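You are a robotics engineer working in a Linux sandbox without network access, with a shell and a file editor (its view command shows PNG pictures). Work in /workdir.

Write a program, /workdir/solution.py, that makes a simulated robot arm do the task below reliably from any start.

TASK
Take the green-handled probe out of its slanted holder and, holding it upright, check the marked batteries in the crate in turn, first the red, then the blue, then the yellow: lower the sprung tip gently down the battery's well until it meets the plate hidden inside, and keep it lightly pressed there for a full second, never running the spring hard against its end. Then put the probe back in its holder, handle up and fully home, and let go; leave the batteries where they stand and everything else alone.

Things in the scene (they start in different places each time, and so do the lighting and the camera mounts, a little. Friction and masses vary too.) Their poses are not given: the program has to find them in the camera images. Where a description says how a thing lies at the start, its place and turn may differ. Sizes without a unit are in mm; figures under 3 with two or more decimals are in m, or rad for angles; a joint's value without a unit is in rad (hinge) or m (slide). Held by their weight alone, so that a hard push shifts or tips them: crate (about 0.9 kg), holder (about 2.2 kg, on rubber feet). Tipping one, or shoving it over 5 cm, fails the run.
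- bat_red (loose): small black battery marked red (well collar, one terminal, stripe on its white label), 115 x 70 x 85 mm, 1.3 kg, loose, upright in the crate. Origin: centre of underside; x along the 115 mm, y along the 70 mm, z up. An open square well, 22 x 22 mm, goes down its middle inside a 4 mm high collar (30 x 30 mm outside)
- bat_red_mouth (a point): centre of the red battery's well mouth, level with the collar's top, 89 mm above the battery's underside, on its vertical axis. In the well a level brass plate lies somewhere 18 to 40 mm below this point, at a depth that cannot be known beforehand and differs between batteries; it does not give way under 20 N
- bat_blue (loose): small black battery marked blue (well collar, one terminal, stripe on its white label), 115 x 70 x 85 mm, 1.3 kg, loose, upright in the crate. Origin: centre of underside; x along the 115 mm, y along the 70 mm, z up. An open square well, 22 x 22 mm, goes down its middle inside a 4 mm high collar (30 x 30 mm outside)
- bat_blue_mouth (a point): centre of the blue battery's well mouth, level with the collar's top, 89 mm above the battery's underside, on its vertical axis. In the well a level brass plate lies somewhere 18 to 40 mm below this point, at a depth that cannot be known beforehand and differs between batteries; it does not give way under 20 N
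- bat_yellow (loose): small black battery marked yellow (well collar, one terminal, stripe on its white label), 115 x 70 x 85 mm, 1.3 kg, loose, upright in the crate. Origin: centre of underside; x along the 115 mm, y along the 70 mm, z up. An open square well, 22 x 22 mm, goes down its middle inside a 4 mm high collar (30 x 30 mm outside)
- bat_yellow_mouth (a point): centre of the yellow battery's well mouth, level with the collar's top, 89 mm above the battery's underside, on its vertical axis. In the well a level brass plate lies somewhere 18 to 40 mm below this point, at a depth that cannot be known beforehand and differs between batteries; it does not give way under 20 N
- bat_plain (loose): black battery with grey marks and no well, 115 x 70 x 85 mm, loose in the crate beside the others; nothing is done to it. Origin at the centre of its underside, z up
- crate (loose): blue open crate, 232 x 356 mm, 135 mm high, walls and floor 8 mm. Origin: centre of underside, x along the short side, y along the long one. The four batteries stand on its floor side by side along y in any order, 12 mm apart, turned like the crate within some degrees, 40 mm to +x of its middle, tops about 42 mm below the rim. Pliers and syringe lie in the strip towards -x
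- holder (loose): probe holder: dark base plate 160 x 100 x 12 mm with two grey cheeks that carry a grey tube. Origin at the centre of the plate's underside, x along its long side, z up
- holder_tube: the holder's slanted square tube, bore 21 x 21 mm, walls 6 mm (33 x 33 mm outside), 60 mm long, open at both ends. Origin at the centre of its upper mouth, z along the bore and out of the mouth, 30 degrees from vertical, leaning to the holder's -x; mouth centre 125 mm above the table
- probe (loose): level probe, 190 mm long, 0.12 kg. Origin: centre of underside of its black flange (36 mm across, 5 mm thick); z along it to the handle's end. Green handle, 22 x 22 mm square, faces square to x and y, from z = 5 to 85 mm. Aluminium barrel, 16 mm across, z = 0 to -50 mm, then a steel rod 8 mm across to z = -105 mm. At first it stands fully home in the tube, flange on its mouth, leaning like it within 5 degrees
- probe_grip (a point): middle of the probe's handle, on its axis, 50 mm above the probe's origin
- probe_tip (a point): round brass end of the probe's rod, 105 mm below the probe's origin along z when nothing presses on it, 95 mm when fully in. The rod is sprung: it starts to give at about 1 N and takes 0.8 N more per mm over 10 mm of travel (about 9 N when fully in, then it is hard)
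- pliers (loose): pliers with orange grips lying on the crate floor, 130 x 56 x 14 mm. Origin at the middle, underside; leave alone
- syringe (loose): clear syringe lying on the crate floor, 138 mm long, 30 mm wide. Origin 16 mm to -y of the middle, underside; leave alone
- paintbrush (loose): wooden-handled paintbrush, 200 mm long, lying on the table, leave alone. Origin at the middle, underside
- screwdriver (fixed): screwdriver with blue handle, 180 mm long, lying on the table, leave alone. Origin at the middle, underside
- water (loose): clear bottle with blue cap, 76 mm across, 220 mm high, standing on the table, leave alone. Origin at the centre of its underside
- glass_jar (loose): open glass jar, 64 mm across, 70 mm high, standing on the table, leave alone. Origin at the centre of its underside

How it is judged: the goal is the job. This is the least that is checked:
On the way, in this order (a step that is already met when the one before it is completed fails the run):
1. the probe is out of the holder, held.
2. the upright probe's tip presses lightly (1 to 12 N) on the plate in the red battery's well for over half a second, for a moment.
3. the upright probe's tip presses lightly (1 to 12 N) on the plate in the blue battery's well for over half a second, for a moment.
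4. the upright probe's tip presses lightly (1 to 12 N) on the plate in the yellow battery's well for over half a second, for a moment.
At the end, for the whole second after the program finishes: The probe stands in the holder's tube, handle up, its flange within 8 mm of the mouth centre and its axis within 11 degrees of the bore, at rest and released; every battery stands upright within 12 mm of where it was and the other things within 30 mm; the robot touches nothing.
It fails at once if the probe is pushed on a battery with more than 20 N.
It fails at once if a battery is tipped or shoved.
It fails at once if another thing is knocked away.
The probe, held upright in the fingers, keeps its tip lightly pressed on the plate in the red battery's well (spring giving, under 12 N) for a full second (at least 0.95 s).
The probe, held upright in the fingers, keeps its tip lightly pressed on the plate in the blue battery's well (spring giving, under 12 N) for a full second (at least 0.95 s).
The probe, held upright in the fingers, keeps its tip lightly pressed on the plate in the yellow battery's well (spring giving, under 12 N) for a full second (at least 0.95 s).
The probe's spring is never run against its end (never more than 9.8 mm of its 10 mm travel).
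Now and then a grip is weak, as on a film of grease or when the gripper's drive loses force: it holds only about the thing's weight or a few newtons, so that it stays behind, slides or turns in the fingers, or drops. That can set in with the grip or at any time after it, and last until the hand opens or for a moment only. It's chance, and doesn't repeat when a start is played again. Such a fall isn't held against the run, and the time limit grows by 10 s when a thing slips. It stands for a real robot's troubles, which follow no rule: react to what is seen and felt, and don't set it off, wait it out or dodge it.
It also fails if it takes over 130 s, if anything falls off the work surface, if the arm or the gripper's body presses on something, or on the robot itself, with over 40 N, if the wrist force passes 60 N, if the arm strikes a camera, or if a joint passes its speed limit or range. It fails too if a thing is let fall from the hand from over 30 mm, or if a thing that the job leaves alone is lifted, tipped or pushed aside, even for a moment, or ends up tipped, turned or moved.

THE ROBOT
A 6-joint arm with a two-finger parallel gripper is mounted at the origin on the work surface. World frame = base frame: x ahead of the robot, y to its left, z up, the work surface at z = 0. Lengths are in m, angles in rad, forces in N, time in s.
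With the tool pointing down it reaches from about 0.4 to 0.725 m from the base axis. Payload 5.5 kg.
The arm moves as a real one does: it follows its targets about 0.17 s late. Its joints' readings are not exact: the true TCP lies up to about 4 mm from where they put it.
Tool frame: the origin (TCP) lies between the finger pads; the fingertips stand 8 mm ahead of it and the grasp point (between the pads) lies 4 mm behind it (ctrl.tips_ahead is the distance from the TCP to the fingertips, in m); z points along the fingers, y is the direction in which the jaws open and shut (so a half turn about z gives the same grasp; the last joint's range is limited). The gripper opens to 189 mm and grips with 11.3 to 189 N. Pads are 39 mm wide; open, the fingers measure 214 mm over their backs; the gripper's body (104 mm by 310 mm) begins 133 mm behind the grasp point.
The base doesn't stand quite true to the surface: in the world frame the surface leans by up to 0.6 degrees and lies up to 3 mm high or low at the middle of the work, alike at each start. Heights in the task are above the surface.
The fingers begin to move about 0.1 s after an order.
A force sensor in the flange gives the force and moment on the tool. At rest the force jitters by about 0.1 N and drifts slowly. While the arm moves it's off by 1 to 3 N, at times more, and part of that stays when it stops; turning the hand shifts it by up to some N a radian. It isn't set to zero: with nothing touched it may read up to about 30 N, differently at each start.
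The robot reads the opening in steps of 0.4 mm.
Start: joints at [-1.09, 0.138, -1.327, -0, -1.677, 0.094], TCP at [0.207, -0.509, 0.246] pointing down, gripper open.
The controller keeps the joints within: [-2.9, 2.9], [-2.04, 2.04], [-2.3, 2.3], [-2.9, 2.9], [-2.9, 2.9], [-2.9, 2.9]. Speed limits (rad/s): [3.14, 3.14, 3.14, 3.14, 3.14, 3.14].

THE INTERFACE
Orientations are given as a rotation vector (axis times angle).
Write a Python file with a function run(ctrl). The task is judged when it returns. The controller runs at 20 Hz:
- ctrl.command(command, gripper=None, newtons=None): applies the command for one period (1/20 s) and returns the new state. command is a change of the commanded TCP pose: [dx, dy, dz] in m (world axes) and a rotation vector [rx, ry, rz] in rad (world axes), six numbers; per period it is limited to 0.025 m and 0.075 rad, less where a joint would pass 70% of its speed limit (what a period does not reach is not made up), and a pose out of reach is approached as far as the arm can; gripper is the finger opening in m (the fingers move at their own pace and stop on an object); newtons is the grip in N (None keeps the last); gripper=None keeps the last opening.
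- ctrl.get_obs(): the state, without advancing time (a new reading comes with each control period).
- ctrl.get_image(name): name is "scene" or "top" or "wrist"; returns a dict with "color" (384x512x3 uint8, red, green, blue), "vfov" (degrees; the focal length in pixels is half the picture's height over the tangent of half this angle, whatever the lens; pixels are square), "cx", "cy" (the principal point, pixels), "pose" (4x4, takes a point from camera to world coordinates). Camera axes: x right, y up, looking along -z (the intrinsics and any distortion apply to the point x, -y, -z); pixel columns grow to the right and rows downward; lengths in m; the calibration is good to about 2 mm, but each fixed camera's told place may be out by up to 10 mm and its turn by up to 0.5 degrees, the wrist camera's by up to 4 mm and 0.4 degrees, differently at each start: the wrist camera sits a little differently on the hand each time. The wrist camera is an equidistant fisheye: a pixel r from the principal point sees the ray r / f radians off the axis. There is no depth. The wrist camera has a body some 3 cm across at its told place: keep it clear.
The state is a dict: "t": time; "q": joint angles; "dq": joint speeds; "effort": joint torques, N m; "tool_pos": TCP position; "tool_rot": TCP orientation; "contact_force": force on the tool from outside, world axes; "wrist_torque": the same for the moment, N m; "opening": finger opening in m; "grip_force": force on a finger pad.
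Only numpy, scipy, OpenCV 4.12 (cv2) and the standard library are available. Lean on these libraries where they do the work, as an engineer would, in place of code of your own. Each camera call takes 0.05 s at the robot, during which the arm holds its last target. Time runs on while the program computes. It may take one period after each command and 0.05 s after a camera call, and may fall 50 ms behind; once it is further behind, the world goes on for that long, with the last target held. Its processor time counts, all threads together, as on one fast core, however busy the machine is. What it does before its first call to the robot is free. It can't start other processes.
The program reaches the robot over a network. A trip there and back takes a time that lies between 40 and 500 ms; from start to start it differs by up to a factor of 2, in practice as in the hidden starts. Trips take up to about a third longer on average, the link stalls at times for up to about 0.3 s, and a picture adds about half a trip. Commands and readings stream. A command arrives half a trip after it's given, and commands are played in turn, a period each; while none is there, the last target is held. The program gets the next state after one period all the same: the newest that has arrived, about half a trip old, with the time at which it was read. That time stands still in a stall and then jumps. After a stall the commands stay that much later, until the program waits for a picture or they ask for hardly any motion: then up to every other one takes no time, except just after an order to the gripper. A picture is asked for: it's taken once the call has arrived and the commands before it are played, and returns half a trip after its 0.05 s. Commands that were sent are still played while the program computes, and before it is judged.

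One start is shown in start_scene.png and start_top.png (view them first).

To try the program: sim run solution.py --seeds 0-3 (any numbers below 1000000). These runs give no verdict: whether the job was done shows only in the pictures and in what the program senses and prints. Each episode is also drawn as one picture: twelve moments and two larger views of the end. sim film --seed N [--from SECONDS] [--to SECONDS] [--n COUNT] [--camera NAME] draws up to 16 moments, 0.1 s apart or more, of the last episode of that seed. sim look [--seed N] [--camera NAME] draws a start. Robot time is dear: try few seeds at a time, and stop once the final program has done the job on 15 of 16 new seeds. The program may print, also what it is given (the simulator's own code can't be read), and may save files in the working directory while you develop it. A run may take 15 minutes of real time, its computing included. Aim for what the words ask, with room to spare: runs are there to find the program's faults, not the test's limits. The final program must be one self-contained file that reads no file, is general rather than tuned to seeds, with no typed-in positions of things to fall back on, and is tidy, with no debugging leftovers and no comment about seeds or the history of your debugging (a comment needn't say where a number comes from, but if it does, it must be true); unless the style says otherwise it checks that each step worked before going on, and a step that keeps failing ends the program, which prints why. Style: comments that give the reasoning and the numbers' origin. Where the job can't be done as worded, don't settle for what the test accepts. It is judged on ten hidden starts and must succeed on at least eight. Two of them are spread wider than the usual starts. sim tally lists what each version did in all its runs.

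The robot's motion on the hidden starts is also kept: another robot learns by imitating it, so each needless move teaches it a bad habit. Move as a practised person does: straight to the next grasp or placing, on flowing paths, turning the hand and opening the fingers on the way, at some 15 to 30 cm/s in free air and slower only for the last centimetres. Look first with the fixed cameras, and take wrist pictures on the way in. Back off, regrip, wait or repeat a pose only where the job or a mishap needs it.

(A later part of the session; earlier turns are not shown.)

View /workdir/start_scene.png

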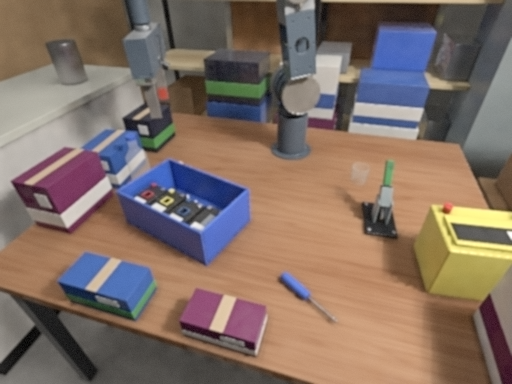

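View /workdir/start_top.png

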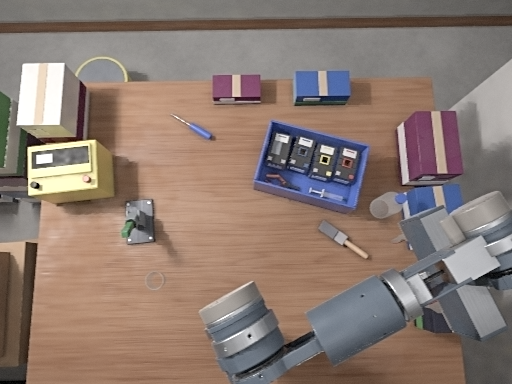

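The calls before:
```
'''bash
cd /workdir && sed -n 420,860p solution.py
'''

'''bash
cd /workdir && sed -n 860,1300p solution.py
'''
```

```text
    middle = np.linalg.solve(sum(across), sum(a @ view.pose[:3, 3] for a, view in zip(across, views)))
    half = (HANDLE_BASE + HANDLE_END) / 2
    # A first guess: the attitude whose outline is as wide as the patches in 12 directions.
    tries = np.array([(yaw, tilt, spin) for yaw in range(0, 360, 10) for tilt in range(0, 91, 10)
                      for spin in (0, 30, 60)])
    turns = Rotation.from_euler("ZYZ", tries, degrees=True).as_matrix()
    corners = middle + (HANDLE - [0, 0, half]) @ turns.transpose(0, 2, 1)
    ways = np.array([turn2(angle)[0] for angle in np.arange(12) * np.pi / 12]).T
    misfit = sum(((np.ptp(view.project(corners) @ ways, axis=1) - np.ptp(patch @ ways, axis=0)) ** 2).mean(1)
                 for view, patch in zip(views, patches))
    misfit += 2 * ((tries[:, 1] > 70) & (tries[:, 2] > 0))      # lying down, it rests on a flat side
    guess = pose(middle)
    guess[:3, :3] = turns[misfit.argmin()]
    probe, share = fit_probe(views, guess @ along(-half), [0.01, 0.01, 0.01, 0.2, 0.2, 0.1], (8, 4, 2))
    if probe[2, 2] > 0.7:                                       # standing in a well or in the tube
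        return probe, share
    # Lying down, the handle looks the same from both ends and hardly shows its
    # slope. The long shaft shows both.
    middle, heading = apply(probe, (0, 0, half)), np.arctan2(probe[1, 2], probe[0, 2])
    lying = np.array([pose(middle, heading + end + veer, tilt) @ along(-half) for end in (0, np.pi)
                      for veer in np.radians([-2, -1, 0, 1, 2]) for tilt in np.radians(np.arange(46, 125))])
    evidence = sum(shaft_evidence(view, lying[:, :3, 3], lying[:, :3, 2]) for view in views)
    fits = [fit_probe(views, lying[evidence.argmax()] @ pose(yaw=spin), [0.005, 0.005, 0.005, 0.003, 0.003, 0.05],
                      (4, 2)) for spin in np.radians([0, 25, -25, 45])]
    return max(fits, key=lambda fit: fit[1] + 0.1 * abs(fit[0][2, 0]))      # flat side down, if in doubt


def jaw_offset(view, opening):
    """How far to the tool's +y the point midway between the red pads appears.
    It is truly at 0, so this is the camera's sideways mounting error."""
    y = np.arange(-0.007, 0.016, 0.00025) + opening / 2
    edges = []
    for sign in (1, -1):
        # Strips across the pad's narrow side, which faces the camera at x = 39 / 2 mm.
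        points = np.stack(np.broadcast_arrays(0.0195, sign * y, np.linspace(-0.022, -0.010, 8)[:, None]), -1)
        red = np.maximum(tint(view.sample(view.project(apply(view.tool, points))), "red"), 0).mean(0)
        if red.max() < 0.1:
            return 0.0
        edges.append(sign * y[np.flatnonzero(red > red.max() / 2)[-1]])
    return np.mean(edges)


# ------------------------------------------------- the probe in the fingers
# Flat pads on a square handle leave it three freedoms, all in the tool's x-z
# plane. A "hold" is (x, z, pitch): the place of the handle's GRIP_AT point in
# the tool frame, and the tip's swing from the tool's z towards the camera.

def hold_pose(hold):
    """The probe's pose in the tool frame."""
    return pose((hold[0], 0, hold[1]), pitch=hold[2], roll=np.pi) @ along(-GRIP_AT)


def hold_of(probe_in_tool):
    x, _, z = apply(probe_in_tool, (0, 0, GRIP_AT))
    return np.array([x, z, np.arctan2(-probe_in_tool[0, 2], -probe_in_tool[2, 2])])


def held_points(holds, points):
    """Points of the probe in the tool frame, for many holds at once."""
    x, z, pitch = np.atleast_2d(holds).T[:, :, None]
    out, down = points[:, 0], GRIP_AT - points[:, 2]
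    return np.stack(np.broadcast_arrays(x + out * np.cos(pitch) + down * np.sin(pitch), -points[:, 1],
                                        z - out * np.sin(pitch) + down * np.cos(pitch)), -1)


def bearings(eye, points):
    """Angles in the tool's x-z plane at which the camera, at `eye`, sees points."""
    return np.arctan2(eye[0] - points[..., 0], points[..., 2] - eye[2])


def handle_span(eye, holds):
    angles = bearings(eye, held_points(holds, HANDLE))
    return np.stack([angles.min(-1), angles.max(-1)], -1)


def see_handle_span(view):
    """The bearings at which the green between the pads begins and ends, or None."""
    eye = apply(inv(view.tool), view.pose[:3, 3])
    angles = np.arange(0.0, 0.68, 1 / view.focal)       # beyond that is the gripper's body

    def pixels(angle):
        points = np.stack(np.broadcast_arrays(eye[0] - 0.26 * np.sin(angle), np.linspace(-0.005, 0.005, 9)[:, None],
                                              eye[2] + 0.26 * np.cos(angle)), -1)
        return view.project(apply(view.tool, points))

    # Seen at a glance the handle's side mirrors the table or the crate, over up
    # to 40 px; its rounded base and its end stay green, so such gaps are bridged.
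    green = np.percentile(tint(view.sample(pixels(angles)), "green"), 75, axis=0) > 0.08
    runs, count = label(binary_closing(binary_opening(np.pad(green, 25), np.ones(3)), np.ones(45))[25:-25])
    if not count or np.bincount(runs)[1:].max() < 15:
        return None
    run = angles[runs == np.bincount(runs)[1:].argmax() + 1]
    span = []
    for end, outward in ((run[0], -1), (run[-1], 1)):
        at, beyond = pixels(np.array([end, end + outward / view.focal])).swapaxes(0, 1)
        offsets, _ = find_edges(view, at, beyond - at, 8, greenness)
        span.append(end + outward * np.median(offsets) / view.focal)
    return np.array(span)


def hold_evidence(view, holds):
    origins, ends = apply(view.tool, held_points(holds, np.array([[0, 0, 0], [0, 0, 1.0]]))).swapaxes(0, 1)
    return shaft_evidence(view, origins, ends - origins)


def fit_hold(view, span, guess, spread):
    """The likeliest hold within about `spread` of `guess`. The handle's span
    fixes two of the three freedoms; the shaft's outline settles the third."""
    eye = apply(inv(view.tool), view.pose[:3, 3])
    low, high = guess - 3 * np.array(spread), guess + 3 * np.array(spread)
    z, pitch = np.meshgrid(np.arange(max(low[1], -0.045), min(high[1], 0.07), 0.001),   # else it is out of the pads
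                           np.arange(low[2], high[2], 0.006))
    holds = np.c_[np.full(z.size, guess[0]), z.ravel(), pitch.ravel()]
    for tolerance in (30, 8, 3, 1.5):           # px; shift x to centre each hold on the span, drop the misfits
        miss = handle_span(eye, holds) - span
        holds[:, 0] += miss.mean(1) * (holds[:, 1] - eye[2]) / np.cos(span.mean()) ** 2
        miss = np.abs(miss[:, 1] - miss[:, 0]) * view.focal
        keep = miss < miss.min() + tolerance
        holds, miss = holds[keep], miss[keep]
    # Seen nearly end-on, holds along the line of sight look much alike. The likeliest
    # are a plain slide and a plain swivel about the pads' middle, 15 mm behind the TCP.
    change = holds - guess
    free = ((change / spread) ** 2).sum(1) + 3
    change[:, 0] -= (guess[1] + 0.015) * change[:, 2]
    slide, swivel = (((change / np.minimum(spread, most)) ** 2).sum(1)
                     for most in ((0.002, np.inf, 0.025), (0.002, 0.002, np.inf)))
    doubt = np.min([free, slide, swivel], 0) + miss ** 2 / 2
    return holds[(hold_evidence(view, holds) - 2 * doubt).argmax()]


# ----------------------------------------------------------------------- arm

# Each joint's axis and the link after it, fitted to logged joint angles and TCP poses.
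SHOULDER = 0.2933
AXES = np.array([(0, 0, 1), (0, 1, 0), (0, -1, 0), (0, 0, 1), (0, -1, 0), (0, 0, 1)])
LINKS = np.array([(0, 0.0124, 0), (0, 0, 0.3725), (0, 0, 0.4994), (0, -0.0638, 0), (0, 0, 0), (0, 0, 0.4685)])
LIMITS = np.array([2.9, 2.04, 2.3, 2.9, 2.9, 2.9])


def reachable(tool, margin=0.05):
    """Whether the arm takes this pose with room to its joint limits and its elbow still bent."""
    def miss(q):
        place, turn = np.array([0, 0, SHOULDER]), np.eye(3)
        for joint, link in zip(Rotation.from_rotvec(AXES * q[:, None]).as_matrix(), LINKS):
            turn = turn @ joint
            place = place + turn @ link
        return np.r_[place - tool[:3, 3], (turn * [-1, -1, 1] - tool[:3, :3]).ravel()]

    wrist = apply(tool, -LINKS[-1])
    bearing = np.arctan2(wrist[1], wrist[0])
    twist = wrap(bearing - yaw_of(tool))
    fit = least_squares(miss, [bearing, 0, -1.5, 0, -1.6, twist], method="lm", max_nfev=200)
    return fit.cost < 1e-8 and (np.abs(fit.x) < LIMITS - margin).all() and fit.x[2] < -0.3


def hand_points(opening):
    """Points over the fingers, the gripper's body and the camera, in the tool frame.
    A finger is 12.5 mm thick at its tip and, as the pictures show, twice that at its root."""
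    fingers = [(x, side * (opening / 2 + out * (0.0125 + 0.1 * (0.008 - z))), z)
               for x in (-0.0195, 0, 0.0195) for side in (-1, 1) for out in (0, 1)
               for z in np.linspace(0.008, -0.137, 12)]
    body = [(x, y, z) for x in np.linspace(-0.052, 0.052, 6) for y in np.linspace(-0.155, 0.155, 17)
            for z in (-0.137, -0.18, -0.23)]
    return np.array(fingers + body + [(0.11, 0, -0.22)])


class Arm:
    """Keeps the commanded pose and streams smooth paths to the robot."""

    def __init__(self, ctrl):
        self.ctrl = ctrl
        self.obs = ctrl.get_obs()
        self.target = self.measured()
        self.holding = False
        self.order = {}
        self.newtons = 0.0          # the grip last sent
        self.picture_times = []
        # The camera's place on the hand, read off while the arm stands still.
        self.camera = inv(self.target) @ ctrl.get_image("wrist")["pose"]
        self.camera_shift = 0.0
        self.obs = ctrl.get_obs()

    def measured(self):
        t = pose(self.obs["tool_pos"])
        t[:3, :3] = Rotation.from_rotvec(self.obs["tool_rot"]).as_matrix()
        return t

    def force(self):
        return np.array(self.obs["contact_force"])

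    def delay(self):
        """From an order to feeling its effect: a picture's round trip and the arm's lag."""
        return np.median(self.picture_times) + ARM_LAG

    def look(self, name="wrist"):
        asked = self.obs["t"]
        view = View(self.ctrl.get_image(name), fisheye=name == "wrist")
        self.obs = self.ctrl.get_obs()
        self.picture_times.append(self.obs["t"] - asked)
        if view.fisheye:
            view.tool = view.pose @ inv(self.camera)
            view.pose[:3, 3] -= self.camera_shift * view.tool[:3, 1]
        # Commands are increments, so a stretch the arm could not reach would stay as an error.
        if np.linalg.norm(self.obs["tool_pos"] - self.target[:3, 3]) > 0.012:
            self.stay(self.delay())
            self.target = self.measured()
        return view

    def fingers(self, opening, newtons=None):
        """Order the gripper with the next command."""
        self.order = {"gripper": opening, "newtons": newtons}
        if opening:
            self.holding = False

    def send(self, target):
        turn = Rotation.from_matrix(target[:3, :3] @ self.target[:3, :3].T).as_rotvec()
        self.obs = self.ctrl.command(np.r_[target[:3, 3] - self.target[:3, 3], turn], **self.order)
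        self.newtons = self.order.get("newtons") or self.newtons
        self.target, self.order = target, {}
        if self.holding and self.obs["opening"] < HANDLE_HALF:
            raise Dropped

    def stay(self, seconds, until=lambda: False):
        for _ in range(round(seconds / PERIOD)):
            if until():
                break
            self.send(self.target)

    def grip(self, newtons):
        """Close on the handle and check that the opening is the handle's."""
        self.fingers(0.0, newtons)
        self.send(self.target)
        self.stay(self.delay() + 0.6, until=lambda: self.obs["grip_force"] > newtons / 2 or self.obs["opening"] < 0.023)
        self.holding = 0.018 < self.obs["opening"] < 0.033      # 22 mm across its faces, 31 across its corners
        if not self.holding:
            raise Dropped

    def glide(self, *legs):
        """One flowing move through (pose, speed) legs. The straight legs are
        averaged over 0.4 s, which rounds the corners and eases both ends."""
        poses, times = [self.target], [0.0]
        for goal, speed in legs:
            step = inv(poses[-1]) @ goal
            times.append(times[-1] + max(np.linalg.norm(step[:3, 3]) / speed, 1e-3,
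                                         Rotation.from_matrix(step[:3, :3]).magnitude() / TURN_RATE))
            poses.append(goal)
        poses = np.array(poses)
        clock = np.clip(np.arange(-3, np.ceil(times[-1] / PERIOD) + 5) * PERIOD, 0, times[-1])
        path = np.tile(np.eye(4), (len(clock), 1, 1))
        path[:, :3, :3] = Slerp(times, Rotation.from_matrix(poses[:, :3, :3]))(clock).as_matrix()
        path[:, :3, 3] = np.transpose([np.interp(clock, times, axis) for axis in poses[:, :3, 3].T])
        for _ in range(2):
            path = uniform_filter1d(path, 5, axis=0, mode="nearest")
        path[:, :3, :3] = Rotation.from_matrix(path[:, :3, :3]).as_matrix()
        path[-1] = poses[-1]
        for target in path:
            self.send(target)


def route(start, goal, hump=0.0):
    """Legs through free air: straight, but arched by `hump` and bowed out where
    the line would come within 0.42 m of the base. The hand's turn is counted
    from the arm's own heading, so the last joint never goes the long way round."""
    s = np.linspace(0, 1, 11)[:, None]
    arch = 4 * s * (1 - s)
    places = start[:3, 3] + s * (goal[:3, 3] - start[:3, 3]) + arch * [0, 0, hump]
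    radii = np.hypot(*places[:, :2].T)
    places[:, :2] += arch * unit(places[:, :2]) * (min(0.42, radii[0], radii[-1]) - radii.min())
    tilts, yaws = [], []
    for end in (start, goal):
        tilt = Rotation.align_vectors([end[:3, 2]], [[0, 0, -1]])[0]
        bearing = np.arctan2(end[1, 3], end[0, 3])
        tilts.append(tilt.as_rotvec())
        yaws.append(bearing + wrap(yaw_of(tilt.inv().as_matrix() @ end[:3, :3]) - bearing))
    legs = []
    for share, place in zip(s[1:, 0], places[1:]):
        t = pose(place, np.interp(share, [0, 1], yaws), roll=np.pi)
        t[:3, :3] = Rotation.from_rotvec(tilts[0] + share * (tilts[1] - tilts[0])).as_matrix() @ t[:3, :3]
        legs.append((t, FAST))
    return legs


def raised(t, height):
    return pose((0, 0, height)) @ t


# ----------------------------------------------------------------------- job

class Job:
    def __init__(self, ctrl):
        self.arm = Arm(ctrl)
        top = self.arm.look("top")
        self.holder = spot_holder(top)
        self.row, self.row_yaw = spot_crate(top)
        collars, self.row = find_collars(top, self.row, self.row_yaw, MOUTH_HEIGHT, 0.018)
        self.mouths = {colour: place for colour, (place, _) in collars.items()}
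        self.sightings = {colour: [] for colour in COLOURS}
        self.todo = list(COLOURS)
        self.hold = np.zeros(3)
        self.span = None            # the handle's span in the last wrist picture
        self.slips = 0              # slips seen since the fingers last closed
        self.sure = True            # the hold was measured in the holder, not after a mishap
        self.grip_pitch = 0.0       # the hold's pitch when gripping in the holder
        self.attitude = (0.0, 0.0)  # the probe's yaw and pitch at the wells
        self.zero = None            # the force reading at the last wrist picture
        self.in_crate = False       # the probe is upright over the crate
        self.last_seen = apply(self.holder @ TUBE, (0, 0, GRIP_AT))
        self.setbacks = Counter()

    def say(self, text):
        print(f"{self.arm.obs['t']:5.1f} s  {text}")

    def setback(self, what, most=3):
        self.say(what)
        self.setbacks[what] += 1
        if self.setbacks[what] > most:
            raise Failure(f"{what}, {most + 1} times")

    # -- geometry

    def tool_for(self, probe):
        return probe @ inv(hold_pose(self.hold))

    def tip(self, tool):
        return apply(tool @ hold_pose(self.hold), (0, 0, -TIP))

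    def in_tube(self, out, aside=(0, 0)):
        """The tool's pose with the probe on the bore's axis, `out` from home."""
        return self.tool_for(self.holder @ TUBE @ pose((BORE_AIM + aside[0], aside[1], out)))

    def out_of_tube(self, tool):
        """The probe's origin in the tube's frame."""
        return (inv(self.holder @ TUBE) @ tool @ hold_pose(self.hold))[:3, 3]

    def at_holder(self):
        return np.linalg.norm(self.tip(self.arm.target) - (self.holder @ TUBE)[:3, 3]) < 0.08

    def upright(self, tip):
        return self.tool_for(pose(tip, *self.attitude) @ along(TIP))

    def crate(self):
        return pose((*self.row, self.mouths["red"][2] - MOUTH_HEIGHT), self.row_yaw) @ pose((-0.04, 0, 0))

    def room(self, points):
        """The points' least distance from the table, the crate, the batteries and the holder."""
        crate = self.crate()
        solids = [(crate, (x, 0, 0.0675), (0.008, 0.178, 0.0675)) for x in (-0.112, 0.112)]
        solids += [(crate, (0, y, 0.0675), (0.116, 0.008, 0.0675)) for y in (-0.174, 0.174)]
        solids += [(crate, (0.04, 0, 0.047), (0.06, 0.16, 0.047)),
                   (crate, (-0.06, 0, 0.015), (0.05, 0.17, 0.015)),     # pliers and syringe
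                   (self.holder, (0, 0, 0.006), (*PLATE_HALF, 0.006)),
                   (self.holder, (0, 0, 0.065), (0.035, 0.023, 0.065))]
        gaps = [(np.abs(apply(inv(frame), points) - centre) - half).max(1).min() for frame, centre, half in solids]
        return min(*gaps, points[:, 2].min() - self.holder[2, 3])

    def choose_attitude(self):
        """Plumb and square to the crate if the arm reaches all wells that way. Turning
        helps a hand that is aslant; a lean of 4 degrees gains 4 cm and still clears the well."""
        for lean, turn in product(np.radians([0, 2, 4]), np.radians([0, 30, -30, 60, -60, 90, -90])):
            self.attitude = (self.row_yaw + turn, -lean)
            if all(reachable(self.upright(mouth + [0, 0, HOVER + 0.01])) for mouth in self.mouths.values()):
                return
        raise Failure("the wells are out of reach")

    def over_crate(self, xy):
        """Upright at travel height over xy, or as near to it as the arm reaches up there."""
        for inward in np.arange(0, 0.1, 0.02):
            tool = self.upright((*(xy - inward * unit(xy)), TRAVEL))
            if reachable(tool):
                break
        return tool

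    # -- watching the grip

    def look_at_probe(self):
        """A wrist picture with the probe hanging free, and whether it has slipped."""
        view = self.arm.look()
        self.zero = self.arm.force()
        return view, self.check_hold(view)

    def check_hold(self, view):
        """Bring the hold up to date; True if the probe has slipped since the last picture."""
        span = see_handle_span(view)
        if self.arm.obs["opening"] < HANDLE_HALF:
            raise Dropped
        if span is None:            # washed out by glare; the opening shows that the handle is there
            return False
        fresh, before = self.span is None, self.hold
        if fresh:
            self.span = handle_span(apply(inv(view.tool), view.pose[:3, 3]), self.hold)[0]
        # Light and background move the handle's end by about 1 px, and its base by
        # more: there the shaft must bear a change out. A fresh grip also settles by a few px.
        base, end = np.abs(span - self.span) * view.focal
        moved = False
        if max(base, end) > (6 if fresh else 1.5):
            holds = np.array([before, fit_hold(view, span, before, [0.006, 0.03, 0.25])])
            moved = end > (6 if fresh else 2.2) or np.diff(hold_evidence(view, holds))[0] > 5
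            self.hold = holds[int(moved)]
        if fresh and not moved:
            self.hold = fit_hold(view, span, before, [0.002, 0.001, 0.025] if self.sure else [0.004, 0.004, 0.06])
        # A probe just gripped outside the holder is expected to sit askew, but not to slide out.
        slipped = moved and (self.sure or not fresh or self.hold[1] - before[1] > 0.012)
        if moved or fresh:
            self.span = span
        if slipped or self.arm.obs["grip_force"] < 0.9 * self.arm.newtons:
            self.slips, self.sure = self.slips + 1, self.sure and not slipped
            self.setback("the probe has moved in the fingers" if slipped else "the grip has lost force", most=8)
            self.arm.fingers(0.0, GRIP_FIRM)
        return slipped

    def well_gripped(self):
        """Is enough of the handle between the pads?"""
        x, _, z = apply(inv(hold_pose(self.hold)), (0, 0, 0))
        return abs(x) < 0.02 and z < 0.07

    def askew(self):
        """Has a mishap left the probe at an angle to the hand at which it could not be put back?"""
        return not self.sure and not (abs(self.hold[2] - self.grip_pitch) < np.radians(22)
                                      and reachable(self.in_tube(0), margin=0.01))

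    # -- taking the probe

    def look_in_holder(self):
        """From the stand-off, measure the holder. Returns the probe's pose if it is home there."""
        arm = self.arm
        # Grip along the handle if the elbow allows; close to the base, with the hand a little steeper.
        for self.grip_pitch in np.radians(np.arange(0, 31, 3)):
            self.hold = np.array([0, 0, self.grip_pitch])
            if reachable(self.in_tube(0)):
                break
        else:
            raise Failure("the holder is out of reach")
        arm.fingers(OPEN)
        for _ in range(2):
            way = inv(arm.target) @ self.in_tube(STAND_OFF)
            distance = np.linalg.norm(way[:3, 3])
            if distance > 0.012 or Rotation.from_matrix(way[:3, :3]).magnitude() > 0.1:
                arm.glide(*route(arm.target, self.in_tube(STAND_OFF), min(0.05, distance / 8)))
            elif arm.obs["opening"] < OPEN - 0.005:
                arm.stay(0.5)       # the fingers hide the holder until they are open
            view = arm.look()
```

```text
            view = arm.look()
            error = jaw_offset(view, arm.obs["opening"])
            arm.camera_shift += error
            view.pose[:3, 3] -= error * view.tool[:3, 1]
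            yaws = yaw_of(self.holder) + np.radians(np.arange(-9, 10, 3))
            _, rough = match_plate(view, lambda _: self.holder[:2, 3], yaws, 0.04)
            holder, plate_seen = fit_holder(view, rough, [0.01, 0.01, 0.01, 0.1], (5, 2))
            if plate_seen > 0.4:
                self.holder = holder
            # The barrel has 2.5 mm and 5 degrees of play; the flange rests on the mouth.
            tube = self.holder @ TUBE
            probe, handle_seen = fit_probe([view], tube, [0.003, 0.003, 0.0002, 0.02, 0.05, 0.02], (8, 4, 2))
            if handle_seen > 0.5 and np.linalg.norm(probe[:3, 3] - tube[:3, 3]) < 0.006:
                return probe
        return None

    def take(self, probe):
        arm = self.arm
        # Square to the holder and centred on the handle: the pads will square the probe up.
        square = self.holder @ TUBE
        square[:3, 3] += apply(probe, (0, 0, GRIP_AT)) - apply(square, (0, 0, GRIP_AT))
        arm.glide((self.tool_for(square @ along(0.08)), BRISK), (self.tool_for(square @ along(0.015)), BRISK),
                  (self.tool_for(square), NEAR))
        arm.stay(0.1)               # with the fingers' own 0.1 s, this covers the arm's lag
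        arm.grip(GRIP)
        self.hold, self.span, self.slips, self.sure = hold_of(inv(arm.measured()) @ probe), None, 0, True
        # Joints that reverse stick for a moment and pull the hand some mm off
        # line, so the barrel is started gently.
        arm.glide((self.in_tube(0.008), 0.02), (self.in_tube(BARREL), 0.08), (self.in_tube(CLEAR), BRISK))
        self.look_at_probe()

    # -- checking the batteries

    def see_wells(self, view):
        """Update the mouths from a wrist picture. Their common height comes from
        crossing the rays of all pictures so far, with the table's height at the
        holder as a weak prior; each one's x, y from the ray most nearly down it."""
        found, middle = find_collars(view, self.row, self.row_yaw, self.mouths["red"][2], 0.032)
        eye = view.pose[:3, 3]
        clear = [colour for colour in COLOURS if found[colour][1] > 0.06]      # a bare top scores up to 0.02
        for colour in clear:
            ray = found[colour][0] - eye
            self.sightings[colour].append((eye, ray / ray[2]))
        if len(clear) == len(COLOURS):
            self.row = middle

        def hits(colour, z):
            return np.array([eye + slope * (z - eye[2]) for eye, slope in self.sightings[colour]])

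        seen = [colour for colour in COLOURS if self.sightings[colour]]
        prior = self.holder[2, 3] + MOUTH_HEIGHT
        height = least_squares(lambda z: np.concatenate(
            [(z - prior) / 0.004] + [(hits(c, z[0]) - np.median(hits(c, z[0]), 0)).ravel() / 0.0005 for c in seen]),
            [prior], x_scale=0.004, loss="cauchy", f_scale=3).x[0]
        for colour in COLOURS:
            self.mouths[colour][2] = height
        for colour in seen:
            steepest = np.argmin([np.linalg.norm(slope) for _, slope in self.sightings[colour]])
            self.mouths[colour] = hits(colour, height)[steepest]

    def go_to_crate(self, colour, short=0.1):
        """Carry the probe upright to `short` of a well and look. With the later
        picture from over that well, the offset gives the mouths' height."""
        arm, mouth = self.arm, self.mouths[colour]
        self.choose_attitude()
        goal = self.over_crate(mouth[:2] + short * unit(arm.target[:2, 3] - mouth[:2] + 1e-6))
        rise = raised(arm.target, max(0.0, TRAVEL - self.tip(arm.target)[2]))
        arm.glide((rise, BRISK), *route(rise, goal))
        self.in_crate = True
        self.see_wells(self.look_at_probe()[0])

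    def press(self, mouth):
        """Feel down a well and keep the tip pressed for a second. Returns
        a picture taken meanwhile, or None if the tip met nothing.

        A reading is old by the time it arrives, but its position and force belong
        together, and with the spring's rate they give the depth at which the force
        would be PRESS. No order goes deeper than that, so however late the readings
        are, the spring is never asked for more than PRESS / SPRING_RATE = 6 mm."""
        arm = self.arm
        tip = self.tip(arm.target)
        # The first 4 mm need no feeling: even on the collar the spring would take them.
        ordered = 0.004 if self.sure else -0.012
        legs = [(self.upright(mouth + [0, 0, 0.012]), BRISK)] if tip[2] > mouth[2] + 0.012 else []
        if np.linalg.norm(tip[:2] - mouth[:2]) > 0.008:
            legs.insert(0, (self.upright((*mouth[:2], max(tip[2] - 0.035, mouth[2] + HOVER))), FAST))
        elif not legs:
            ordered = mouth[2] - tip[2]             # it has slid and is in the well already
        arm.glide(*legs, (self.upright(mouth - [0, 0, ordered]), 0.04))
        speed = PRESS / SPRING_RATE / arm.delay()
        zero, forces, free, since, view = self.zero[2], [], [], None, None
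        # The plate is within 40 mm; a slipping probe may also ride up until its flange meets the fingers.
        deepest, give_up = 0.075 + max(self.hold[1], 0), arm.obs["t"] + 25
        while arm.obs["t"] < give_up and ordered < deepest:
            depth = mouth[2] - self.tip(arm.measured())[2]
            forces.append(arm.force()[2])
            # The sensor's zero shifts with each move: renew it in the well's top 11 mm, where no plate is.
            if free is not None and depth > 0:
                free.append(forces[-1])
                if depth > 0.011:
                    zero, free = np.median(free) if len(free) > 4 and self.sure else zero, None
            force = max(np.median(forces[-3:]) - zero, 0)
            goal = (max(depth, 0.003) if self.sure and force < 2 else depth) + (PRESS - force) / SPRING_RATE
            if force > PRESS + 2.5:
                ordered = min(ordered, max(goal, depth - 0.01))
            elif force < PRESS - 1:
                ordered = np.clip(goal, ordered, ordered + speed * PERIOD)
            arm.send(self.upright(mouth - [0, 0, ordered]))
            if force < 2.5:
                since = view = None
            elif since is None:
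                since = arm.obs["t"]
            elif view is None and arm.obs["t"] - since > 0.4:
                view, forces = arm.look(), []
            elif arm.obs["t"] - since > 1.1:
                self.say(f"tip held at {force:.1f} N, {depth * 1e3:.0f} mm down")
                return view
        return None

    def regrip_in_well(self):
        """Renew a grip that has slipped. The probe stands on the plate meanwhile;
        it would take about 0.35 s to lean out of the pads, so they part for less."""
        arm = self.arm
        arm.glide((raised(arm.target, (PRESS - 1.5) / SPRING_RATE), 0.02))
        arm.stay(ARM_LAG)
        arm.fingers(2 * HANDLE_HALF + 0.008)
        arm.stay(0.15)
        arm.fingers(0.0, GRIP)
        arm.stay(0.3)
        arm.holding, self.span, self.slips, self.sure = True, None, 0, False

    def visit_well(self, colour):
        """Press one plate, lift out, and look before moving sideways."""
        arm, mouth = self.arm, self.mouths[colour].copy()
        view = self.press(mouth)
        if view is not None:
            self.check_hold(view)
        # With the spring's give, the tip reads 23 mm or more down on a plate, 9 or less on the battery's top.
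        if view is None or mouth[2] - self.tip(view.tool)[2] < 0.014:
            self.setback(f"the tip did not reach the {colour} battery's plate")
            self.sure = False
        else:
            if self.todo[:1] == [colour]:
                self.say(f"{self.todo.pop(0)} battery checked")
            if self.slips:
                self.regrip_in_well()
        # Straight up, slowly at first as the reversing joints stick.
        rise = mouth[2] + HOVER - self.tip(arm.target)[2]
        arm.glide((raised(arm.target, 0.005), 0.025), (raised(arm.target, max(rise, 0.01)), 0.12))
        self.see_wells(self.look_at_probe()[0])

    def check_battery(self, colour):
        if not self.in_crate:
            self.go_to_crate(colour)
        while not self.sightings[colour]:
            self.setback(f"the {colour} collar is not seen", most=2)
            self.go_to_crate(colour, short=0.0)
        self.visit_well(colour)
        # A probe that stayed behind as the hand rose is set down and gripped anew in the same well.
        while self.tip(self.arm.target)[2] < self.mouths[colour][2] + 0.008:
            self.setback("the probe stayed behind in a well")
            self.visit_well(colour)

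    # -- putting it back

    def line_up(self):
        """Bring the tip before the tube's mouth; False if the probe keeps moving in the fingers."""
        arm = self.arm
        if not self.at_holder():
            tip = self.tip(arm.target)
            rise = self.over_crate(tip[:2]) if self.in_crate else raised(arm.target, max(0.0, TRAVEL - tip[2]))
            arm.glide((rise, BRISK), *route(rise, raised(self.in_tube(CLEAR + 0.005), 0.025)),
                      (self.in_tube(CLEAR), 0.1))
            self.in_crate = False
        for _ in range(3):
            *aside, out = self.out_of_tube(arm.target)
            if out < TIP and np.hypot(*aside) < 0.008:      # it has slid, and is in the tube already
                return True
            if self.askew():
                break
            if np.linalg.norm(self.in_tube(CLEAR)[:3, 3] - arm.target[:3, 3]) > 0.004:
                arm.glide((self.in_tube(CLEAR), NEAR))
            view, slipped = self.look_at_probe()
            holder, seen = fit_holder(view, self.holder, [0.003, 0.003, 0.0001, 0.02], (4, 2))
            if seen > 0.4:
                self.holder = holder
            if not slipped:
                return True
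        return False

    def feel_in(self, aside, start, end, lead, limit):
        """Push on into the tube as far as `end`; False if it takes over `limit` N.
        Past `start`, where contact may begin, no order runs more than `lead` ahead
        of the last reading, which bounds the overshoot."""
        arm, pushes = self.arm, [0.0, 0.0]
        ordered, speed = self.out_of_tube(arm.target)[2], min(NEAR, lead / arm.delay())
        give_up = arm.obs["t"] + 4 * (ordered - end) / speed + 2
        while ordered > end:
            pushes.append((arm.force() - self.zero) @ (self.holder @ TUBE)[:3, 2])
            if np.median(pushes[-3:]) > limit or arm.obs["t"] > give_up:
                return False
            goal = max(min(self.out_of_tube(arm.measured())[2], start) - lead, end)
            ordered = np.clip(goal, ordered - speed * PERIOD, ordered)
            arm.send(self.in_tube(ordered, aside))
        return True

    def insert(self, aside):
        """Slide the probe home; False if it catches on the mouth."""
        arm = self.arm
        # Gripped softly, a probe that catches slides in the fingers instead of shoving the holder.
        arm.fingers(0.0, GRIP_SOFT)
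        if not self.sure and self.out_of_tube(arm.target)[2] > TIP:
            arm.glide((self.in_tube(TIP + 0.006, aside), NEAR))
            if not self.feel_in(aside, TIP + 0.003, TIP - 0.018, 0.006, 3.5):
                return False
        # The rod has 6.5 mm to spare all round, but the barrel only 2.5, and a square shoulder.
        if self.out_of_tube(arm.target)[2] > BARREL + 0.01:
            arm.glide((self.in_tube(BARREL + 0.008, aside), 0.1))
        free = self.feel_in(aside, BARREL + 0.004, BARREL - 0.015, 0.012 if self.sure else 0.007, 7)
        if self.sure and free and self.feel_in(aside, BARREL, 0.008, 0.03, 9):
            # The arm is stiff, so the last 1.5 mm are left to the probe's weight.
            arm.glide((self.in_tube(0.0015, aside), 0.03))
            arm.stay(0.1)
            return True
        if free and not self.sure:
            # After a mishap the hold may be 2 cm out along the handle: go on until the flange is felt.
            self.feel_in(aside, BARREL, -0.025, 0.01, 7)
        return self.out_of_tube(arm.measured())[2] < 0.022          # else it is the barrel's shoulder, at 50 mm

    def put_back(self):
        arm = self.arm
        for aside in ((0, 0), (0.003, 0), (-0.003, 0), (0, 0.002), (0, -0.002), (0.006, 0), (-0.006, 0)):
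            if not self.line_up():
                if self.slips > 1:
                    self.setback("the grip must be renewed in a well", most=2)
                    self.check_battery(self.todo[0] if self.todo else COLOURS[-1])
                return
            if self.insert(aside):
                arm.fingers(OPEN)
                arm.stay(0.2)
                arm.glide((self.in_tube(STAND_OFF), BRISK))
                self.last_seen = apply(self.holder @ TUBE, (0, 0, GRIP_AT))
                return
            self.say("the probe caught on the tube's mouth")
            # Whatever the hand went on past the barrel's shoulder, the probe has ridden up in the fingers.
            overshoot = np.clip(BARREL - self.out_of_tube(arm.target)[2], 0, 0.015)
            self.hold = hold_of(hold_pose(self.hold) @ along(overshoot))
            self.span, self.sure = None, False
            arm.glide((arm.target @ along(-0.006), 0.03))
            arm.fingers(0.0, GRIP)
            arm.glide((self.in_tube(CLEAR), 0.1))
        raise Failure("the probe will not go into the tube")

    # -- after a fall

    def look_down(self, target, aside):
        """Look at a place from above, fingers wide; the view and the handle's patch in it.
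        The hand keeps one heading, so the camera's mounting error is the same in all views."""
        arm, bearing = self.arm, np.arctan2(self.last_seen[1], self.last_seen[0])
        xy = target[:2] - 0.04 * unit(target[:2]) + aside
        goal = pose((*unit(xy) * np.clip(np.hypot(*xy), 0.3, 0.66), 0.32), bearing, roll=np.pi)
        rise = raised(arm.target, np.clip(0.29 - arm.target[2, 3], 0, None))
        arm.fingers(0.13)
        arm.glide((rise, BRISK), *route(rise, goal))
        view = arm.look()
        return view, find_handle(view, target)

    def locate(self):
        """The fallen probe's pose from three wrist pictures, or None."""
        target = np.r_[self.last_seen[:2], 0.08]        # between the table and the batteries' tops
        for aside in ((0, 0), (-0.15, 0), (0.1, 0)):
            view, patch = self.look_down(target, aside)
            if patch is not None:
                break
        else:
            return None
        # The other two from either side of the handle: that shows its height and slope best.
        footprint = view.at_height(patch, target[2])
        target, across = footprint.mean(0), np.linalg.eigh(np.cov(footprint[:, :2].T))[1][:, 0]
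        looks = [(view, patch)] + [self.look_down(target, side * across) for side in (0.06, -0.06)]
        looks = [(view, patch) for view, patch in looks if patch is not None]
        if len(looks) < 2:
            return None
        probe, share = fit_loose_probe(*zip(*looks))
        if share < 0.45 or not -0.01 < probe[2, 3] < 0.25:
            return None
        resting = self.holder[2, 3] + FLANGE_RADIUS
        if probe[2, 3] < resting + 0.008:       # on the table, its flange gives the height better than the pictures
            eye = np.mean([view.pose[:3, 3] for view, _ in looks], 0)
            probe[:3, 3] = eye + (probe[:3, 3] - eye) * (resting - eye[2]) / (probe[2, 3] - eye[2])
        return probe

    def plan_pick(self, probe, opening):
        """The tool's pose for a fallen probe: as nearly along the handle as there is room for."""
        options, hand = [], hand_points(opening)
        for spin, pitch, shallow, place in product(range(0, 360, 15), range(-105, 121, 15), (0, 4, 8, 12), (42, 58)):
            swing = np.radians(pitch)
            overlap = 11 + 8 * abs(np.sin(swing)) + 19.5 * abs(np.cos(swing)) - shallow     # mm of handle under the pads
            if overlap >= 15 and (pitch or not shallow):
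                # Pads off the handle's faces hold badly; with a negative pitch the camera cannot see the tip.
                cost = abs(pitch) + 40 * (pitch < 0) + 3 * abs((spin + 45) % 90 - 45) + shallow + place / 4
                options.append((cost, spin, swing, np.sign(pitch) * shallow / 1e3, place / 1e3))
        for _, spin, swing, shallow, place in sorted(options):
            self.hold = np.array([0, 0, swing])
            tool = self.tool_for(probe @ pose(yaw=np.radians(spin)) @ pose((shallow, 0, place - GRIP_AT)))
            ways = [tool @ along(-back) for back in (0, 0.03, 0.06, 0.09)]
            # Within 45 degrees of straight down the wrist stays above the things that are not mapped.
            if (tool[2, 2] < -0.7 and all(self.room(apply(t, hand)) > 0.005 for t in ways)
                    and reachable(tool, margin=0.02) and reachable(ways[-1], margin=0.02)):
                return tool, probe @ pose(yaw=np.radians(spin))
        raise Failure("the probe lies where the hand cannot get at it")

    def pick_up(self):
        arm, opening = self.arm, 0.05
        self.in_crate = False
        probe = self.locate()
        if probe is None:
            self.setback("the probe is not to be seen", most=1)
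            return
        tool, probe = self.plan_pick(probe, opening)
        before = tool @ along(-0.09)
        above = raised(before, max(0.0, 0.24 - before[2, 3]))
        arm.fingers(opening)
        arm.glide(*route(arm.target, above), (before, BRISK), (tool @ along(-0.015), 0.1), (tool, 0.03))
        arm.stay(0.3)
        arm.grip(GRIP)
        self.hold, self.span, self.slips, self.sure = hold_of(inv(arm.measured()) @ probe), None, 0, False
        # One that stands in a well or in the tube comes out along its axis.
        standing = probe[2, 2] > 0.6
        way = probe[:3, 2] * (np.clip(0.15 - self.tip(tool)[2], 0.02, 0.13) / probe[2, 2]) if standing else [0, 0, 0.17]
        arm.glide((pose(0.008 * unit(np.array(way))) @ tool, 0.025), (pose(way) @ tool, BRISK))
        if not self.askew():
            self.look_at_probe()

    def straighten(self):
        """Swivel the probe back in line with the hand by leading its rod against
        the outside of the crate. Softly gripped it turns at a few N, far less
        than the loaded crate's friction."""
        arm, start = self.arm, hold_pose(self.hold)
        swing = np.clip(self.hold[2] - self.grip_pitch - np.radians(4), -1.75, 1.75)     # 100 degrees at one go
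        pivot = apply(start, (0, 0, apply(inv(start), (0, 0, 0))[2]))      # the handle's axis, at the pads
        holds = [hold_of(pose(pivot, pitch=-share * swing) @ pose(-pivot) @ start) for share in np.linspace(0, 1, 7)]
        slants = np.linspace(1, -1, 7) * abs(swing) / 2                     # the tip's lead towards the wall
        turned = pose(yaw=0 if swing > 0 else np.pi)
        hand = hand_points(2 * HANDLE_HALF)
        # Places on the walls that face the base and the holder; x points into the crate.
        for wall in (pose((-0.116, 0.1, 0.135)), pose((0, 0.178, 0.135), -np.pi / 2), pose((-0.116, -0.05, 0.135))):
            wall = self.crate() @ wall @ pose((-ROD_RADIUS, 0, 0))
            # First the tip rides up the wall, so that friction helps the turn; then the rod rolls over the rim.
            tools = [wall @ (along(-0.025 - 0.04 * slant) @ pose(pitch=-slant) @ along(TIP) if slant > 0
                             else pose(pitch=-slant) @ along(TIP - 0.025)) @ turned @ inv(hold_pose(hold))
                     for slant, hold in zip(slants, holds)]
            before = pose(-0.035 * wall[:3, 0]) @ tools[0]
            shaft = apply(before @ start, np.outer(np.linspace(-TIP, HANDLE_END, 12), (0, 0, 1)))
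            if (self.room(shaft) > 0.015 and all(self.room(apply(t, hand)) > 0.01 for t in (before, *tools))
                    and all(reachable(t) for t in (raised(before, 0.1), tools[0], raised(tools[-1], 0.05)))):
                break
        else:
            raise Failure("the probe is askew in the fingers and there is no place to straighten it")
        rise = raised(arm.target, max(0.0, TRAVEL - self.tip(arm.target)[2]))
        arm.glide((rise, BRISK), *route(rise, raised(before, 0.1), 0.03), (before, BRISK))
        arm.fingers(0.0, GRIP_SOFT)
        arm.glide(*[(tool, NEAR) for tool in tools], (raised(tools[-1], 0.05), 0.1))
        arm.fingers(0.0, GRIP)
        arm.stay(0.3)
        self.hold, self.span, self.in_crate = holds[-1], None, False
        self.look_at_probe()

    # -- the whole job

    def step(self):
        """Do whatever comes next; True when the job is finished."""
        arm = self.arm
        if not arm.holding:
            near = np.linalg.norm(self.last_seen - (self.holder @ TUBE)[:3, 3]) < 0.2
            probe = self.look_in_holder() if near else None
            if probe is None:
                self.setback("the probe is not in the holder", most=4)
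                self.pick_up()
            elif self.todo:
                self.take(probe)
            else:
                return True
        elif self.askew():
            self.setback("the probe is askew in the fingers")
            self.straighten()
        elif self.todo and self.well_gripped() and not (self.slips and self.at_holder()):
            self.check_battery(self.todo[0])
        else:
            # At the end, or to take a better grip from the holder.
            if self.todo:
                self.setback("the probe must be taken anew", most=4)
            self.put_back()
        return False

    def run(self):
        while True:
            try:
                if self.step():
                    self.say("the probe is home")
                    return
            except Dropped:
                self.arm.holding = False
                self.last_seen = self.arm.measured()[:3, 3]
                self.setback("the probe is not in the fingers")


def run(ctrl):
    try:
        Job(ctrl).run()
    except Failure as why:
        print("Stopped:", why)
```

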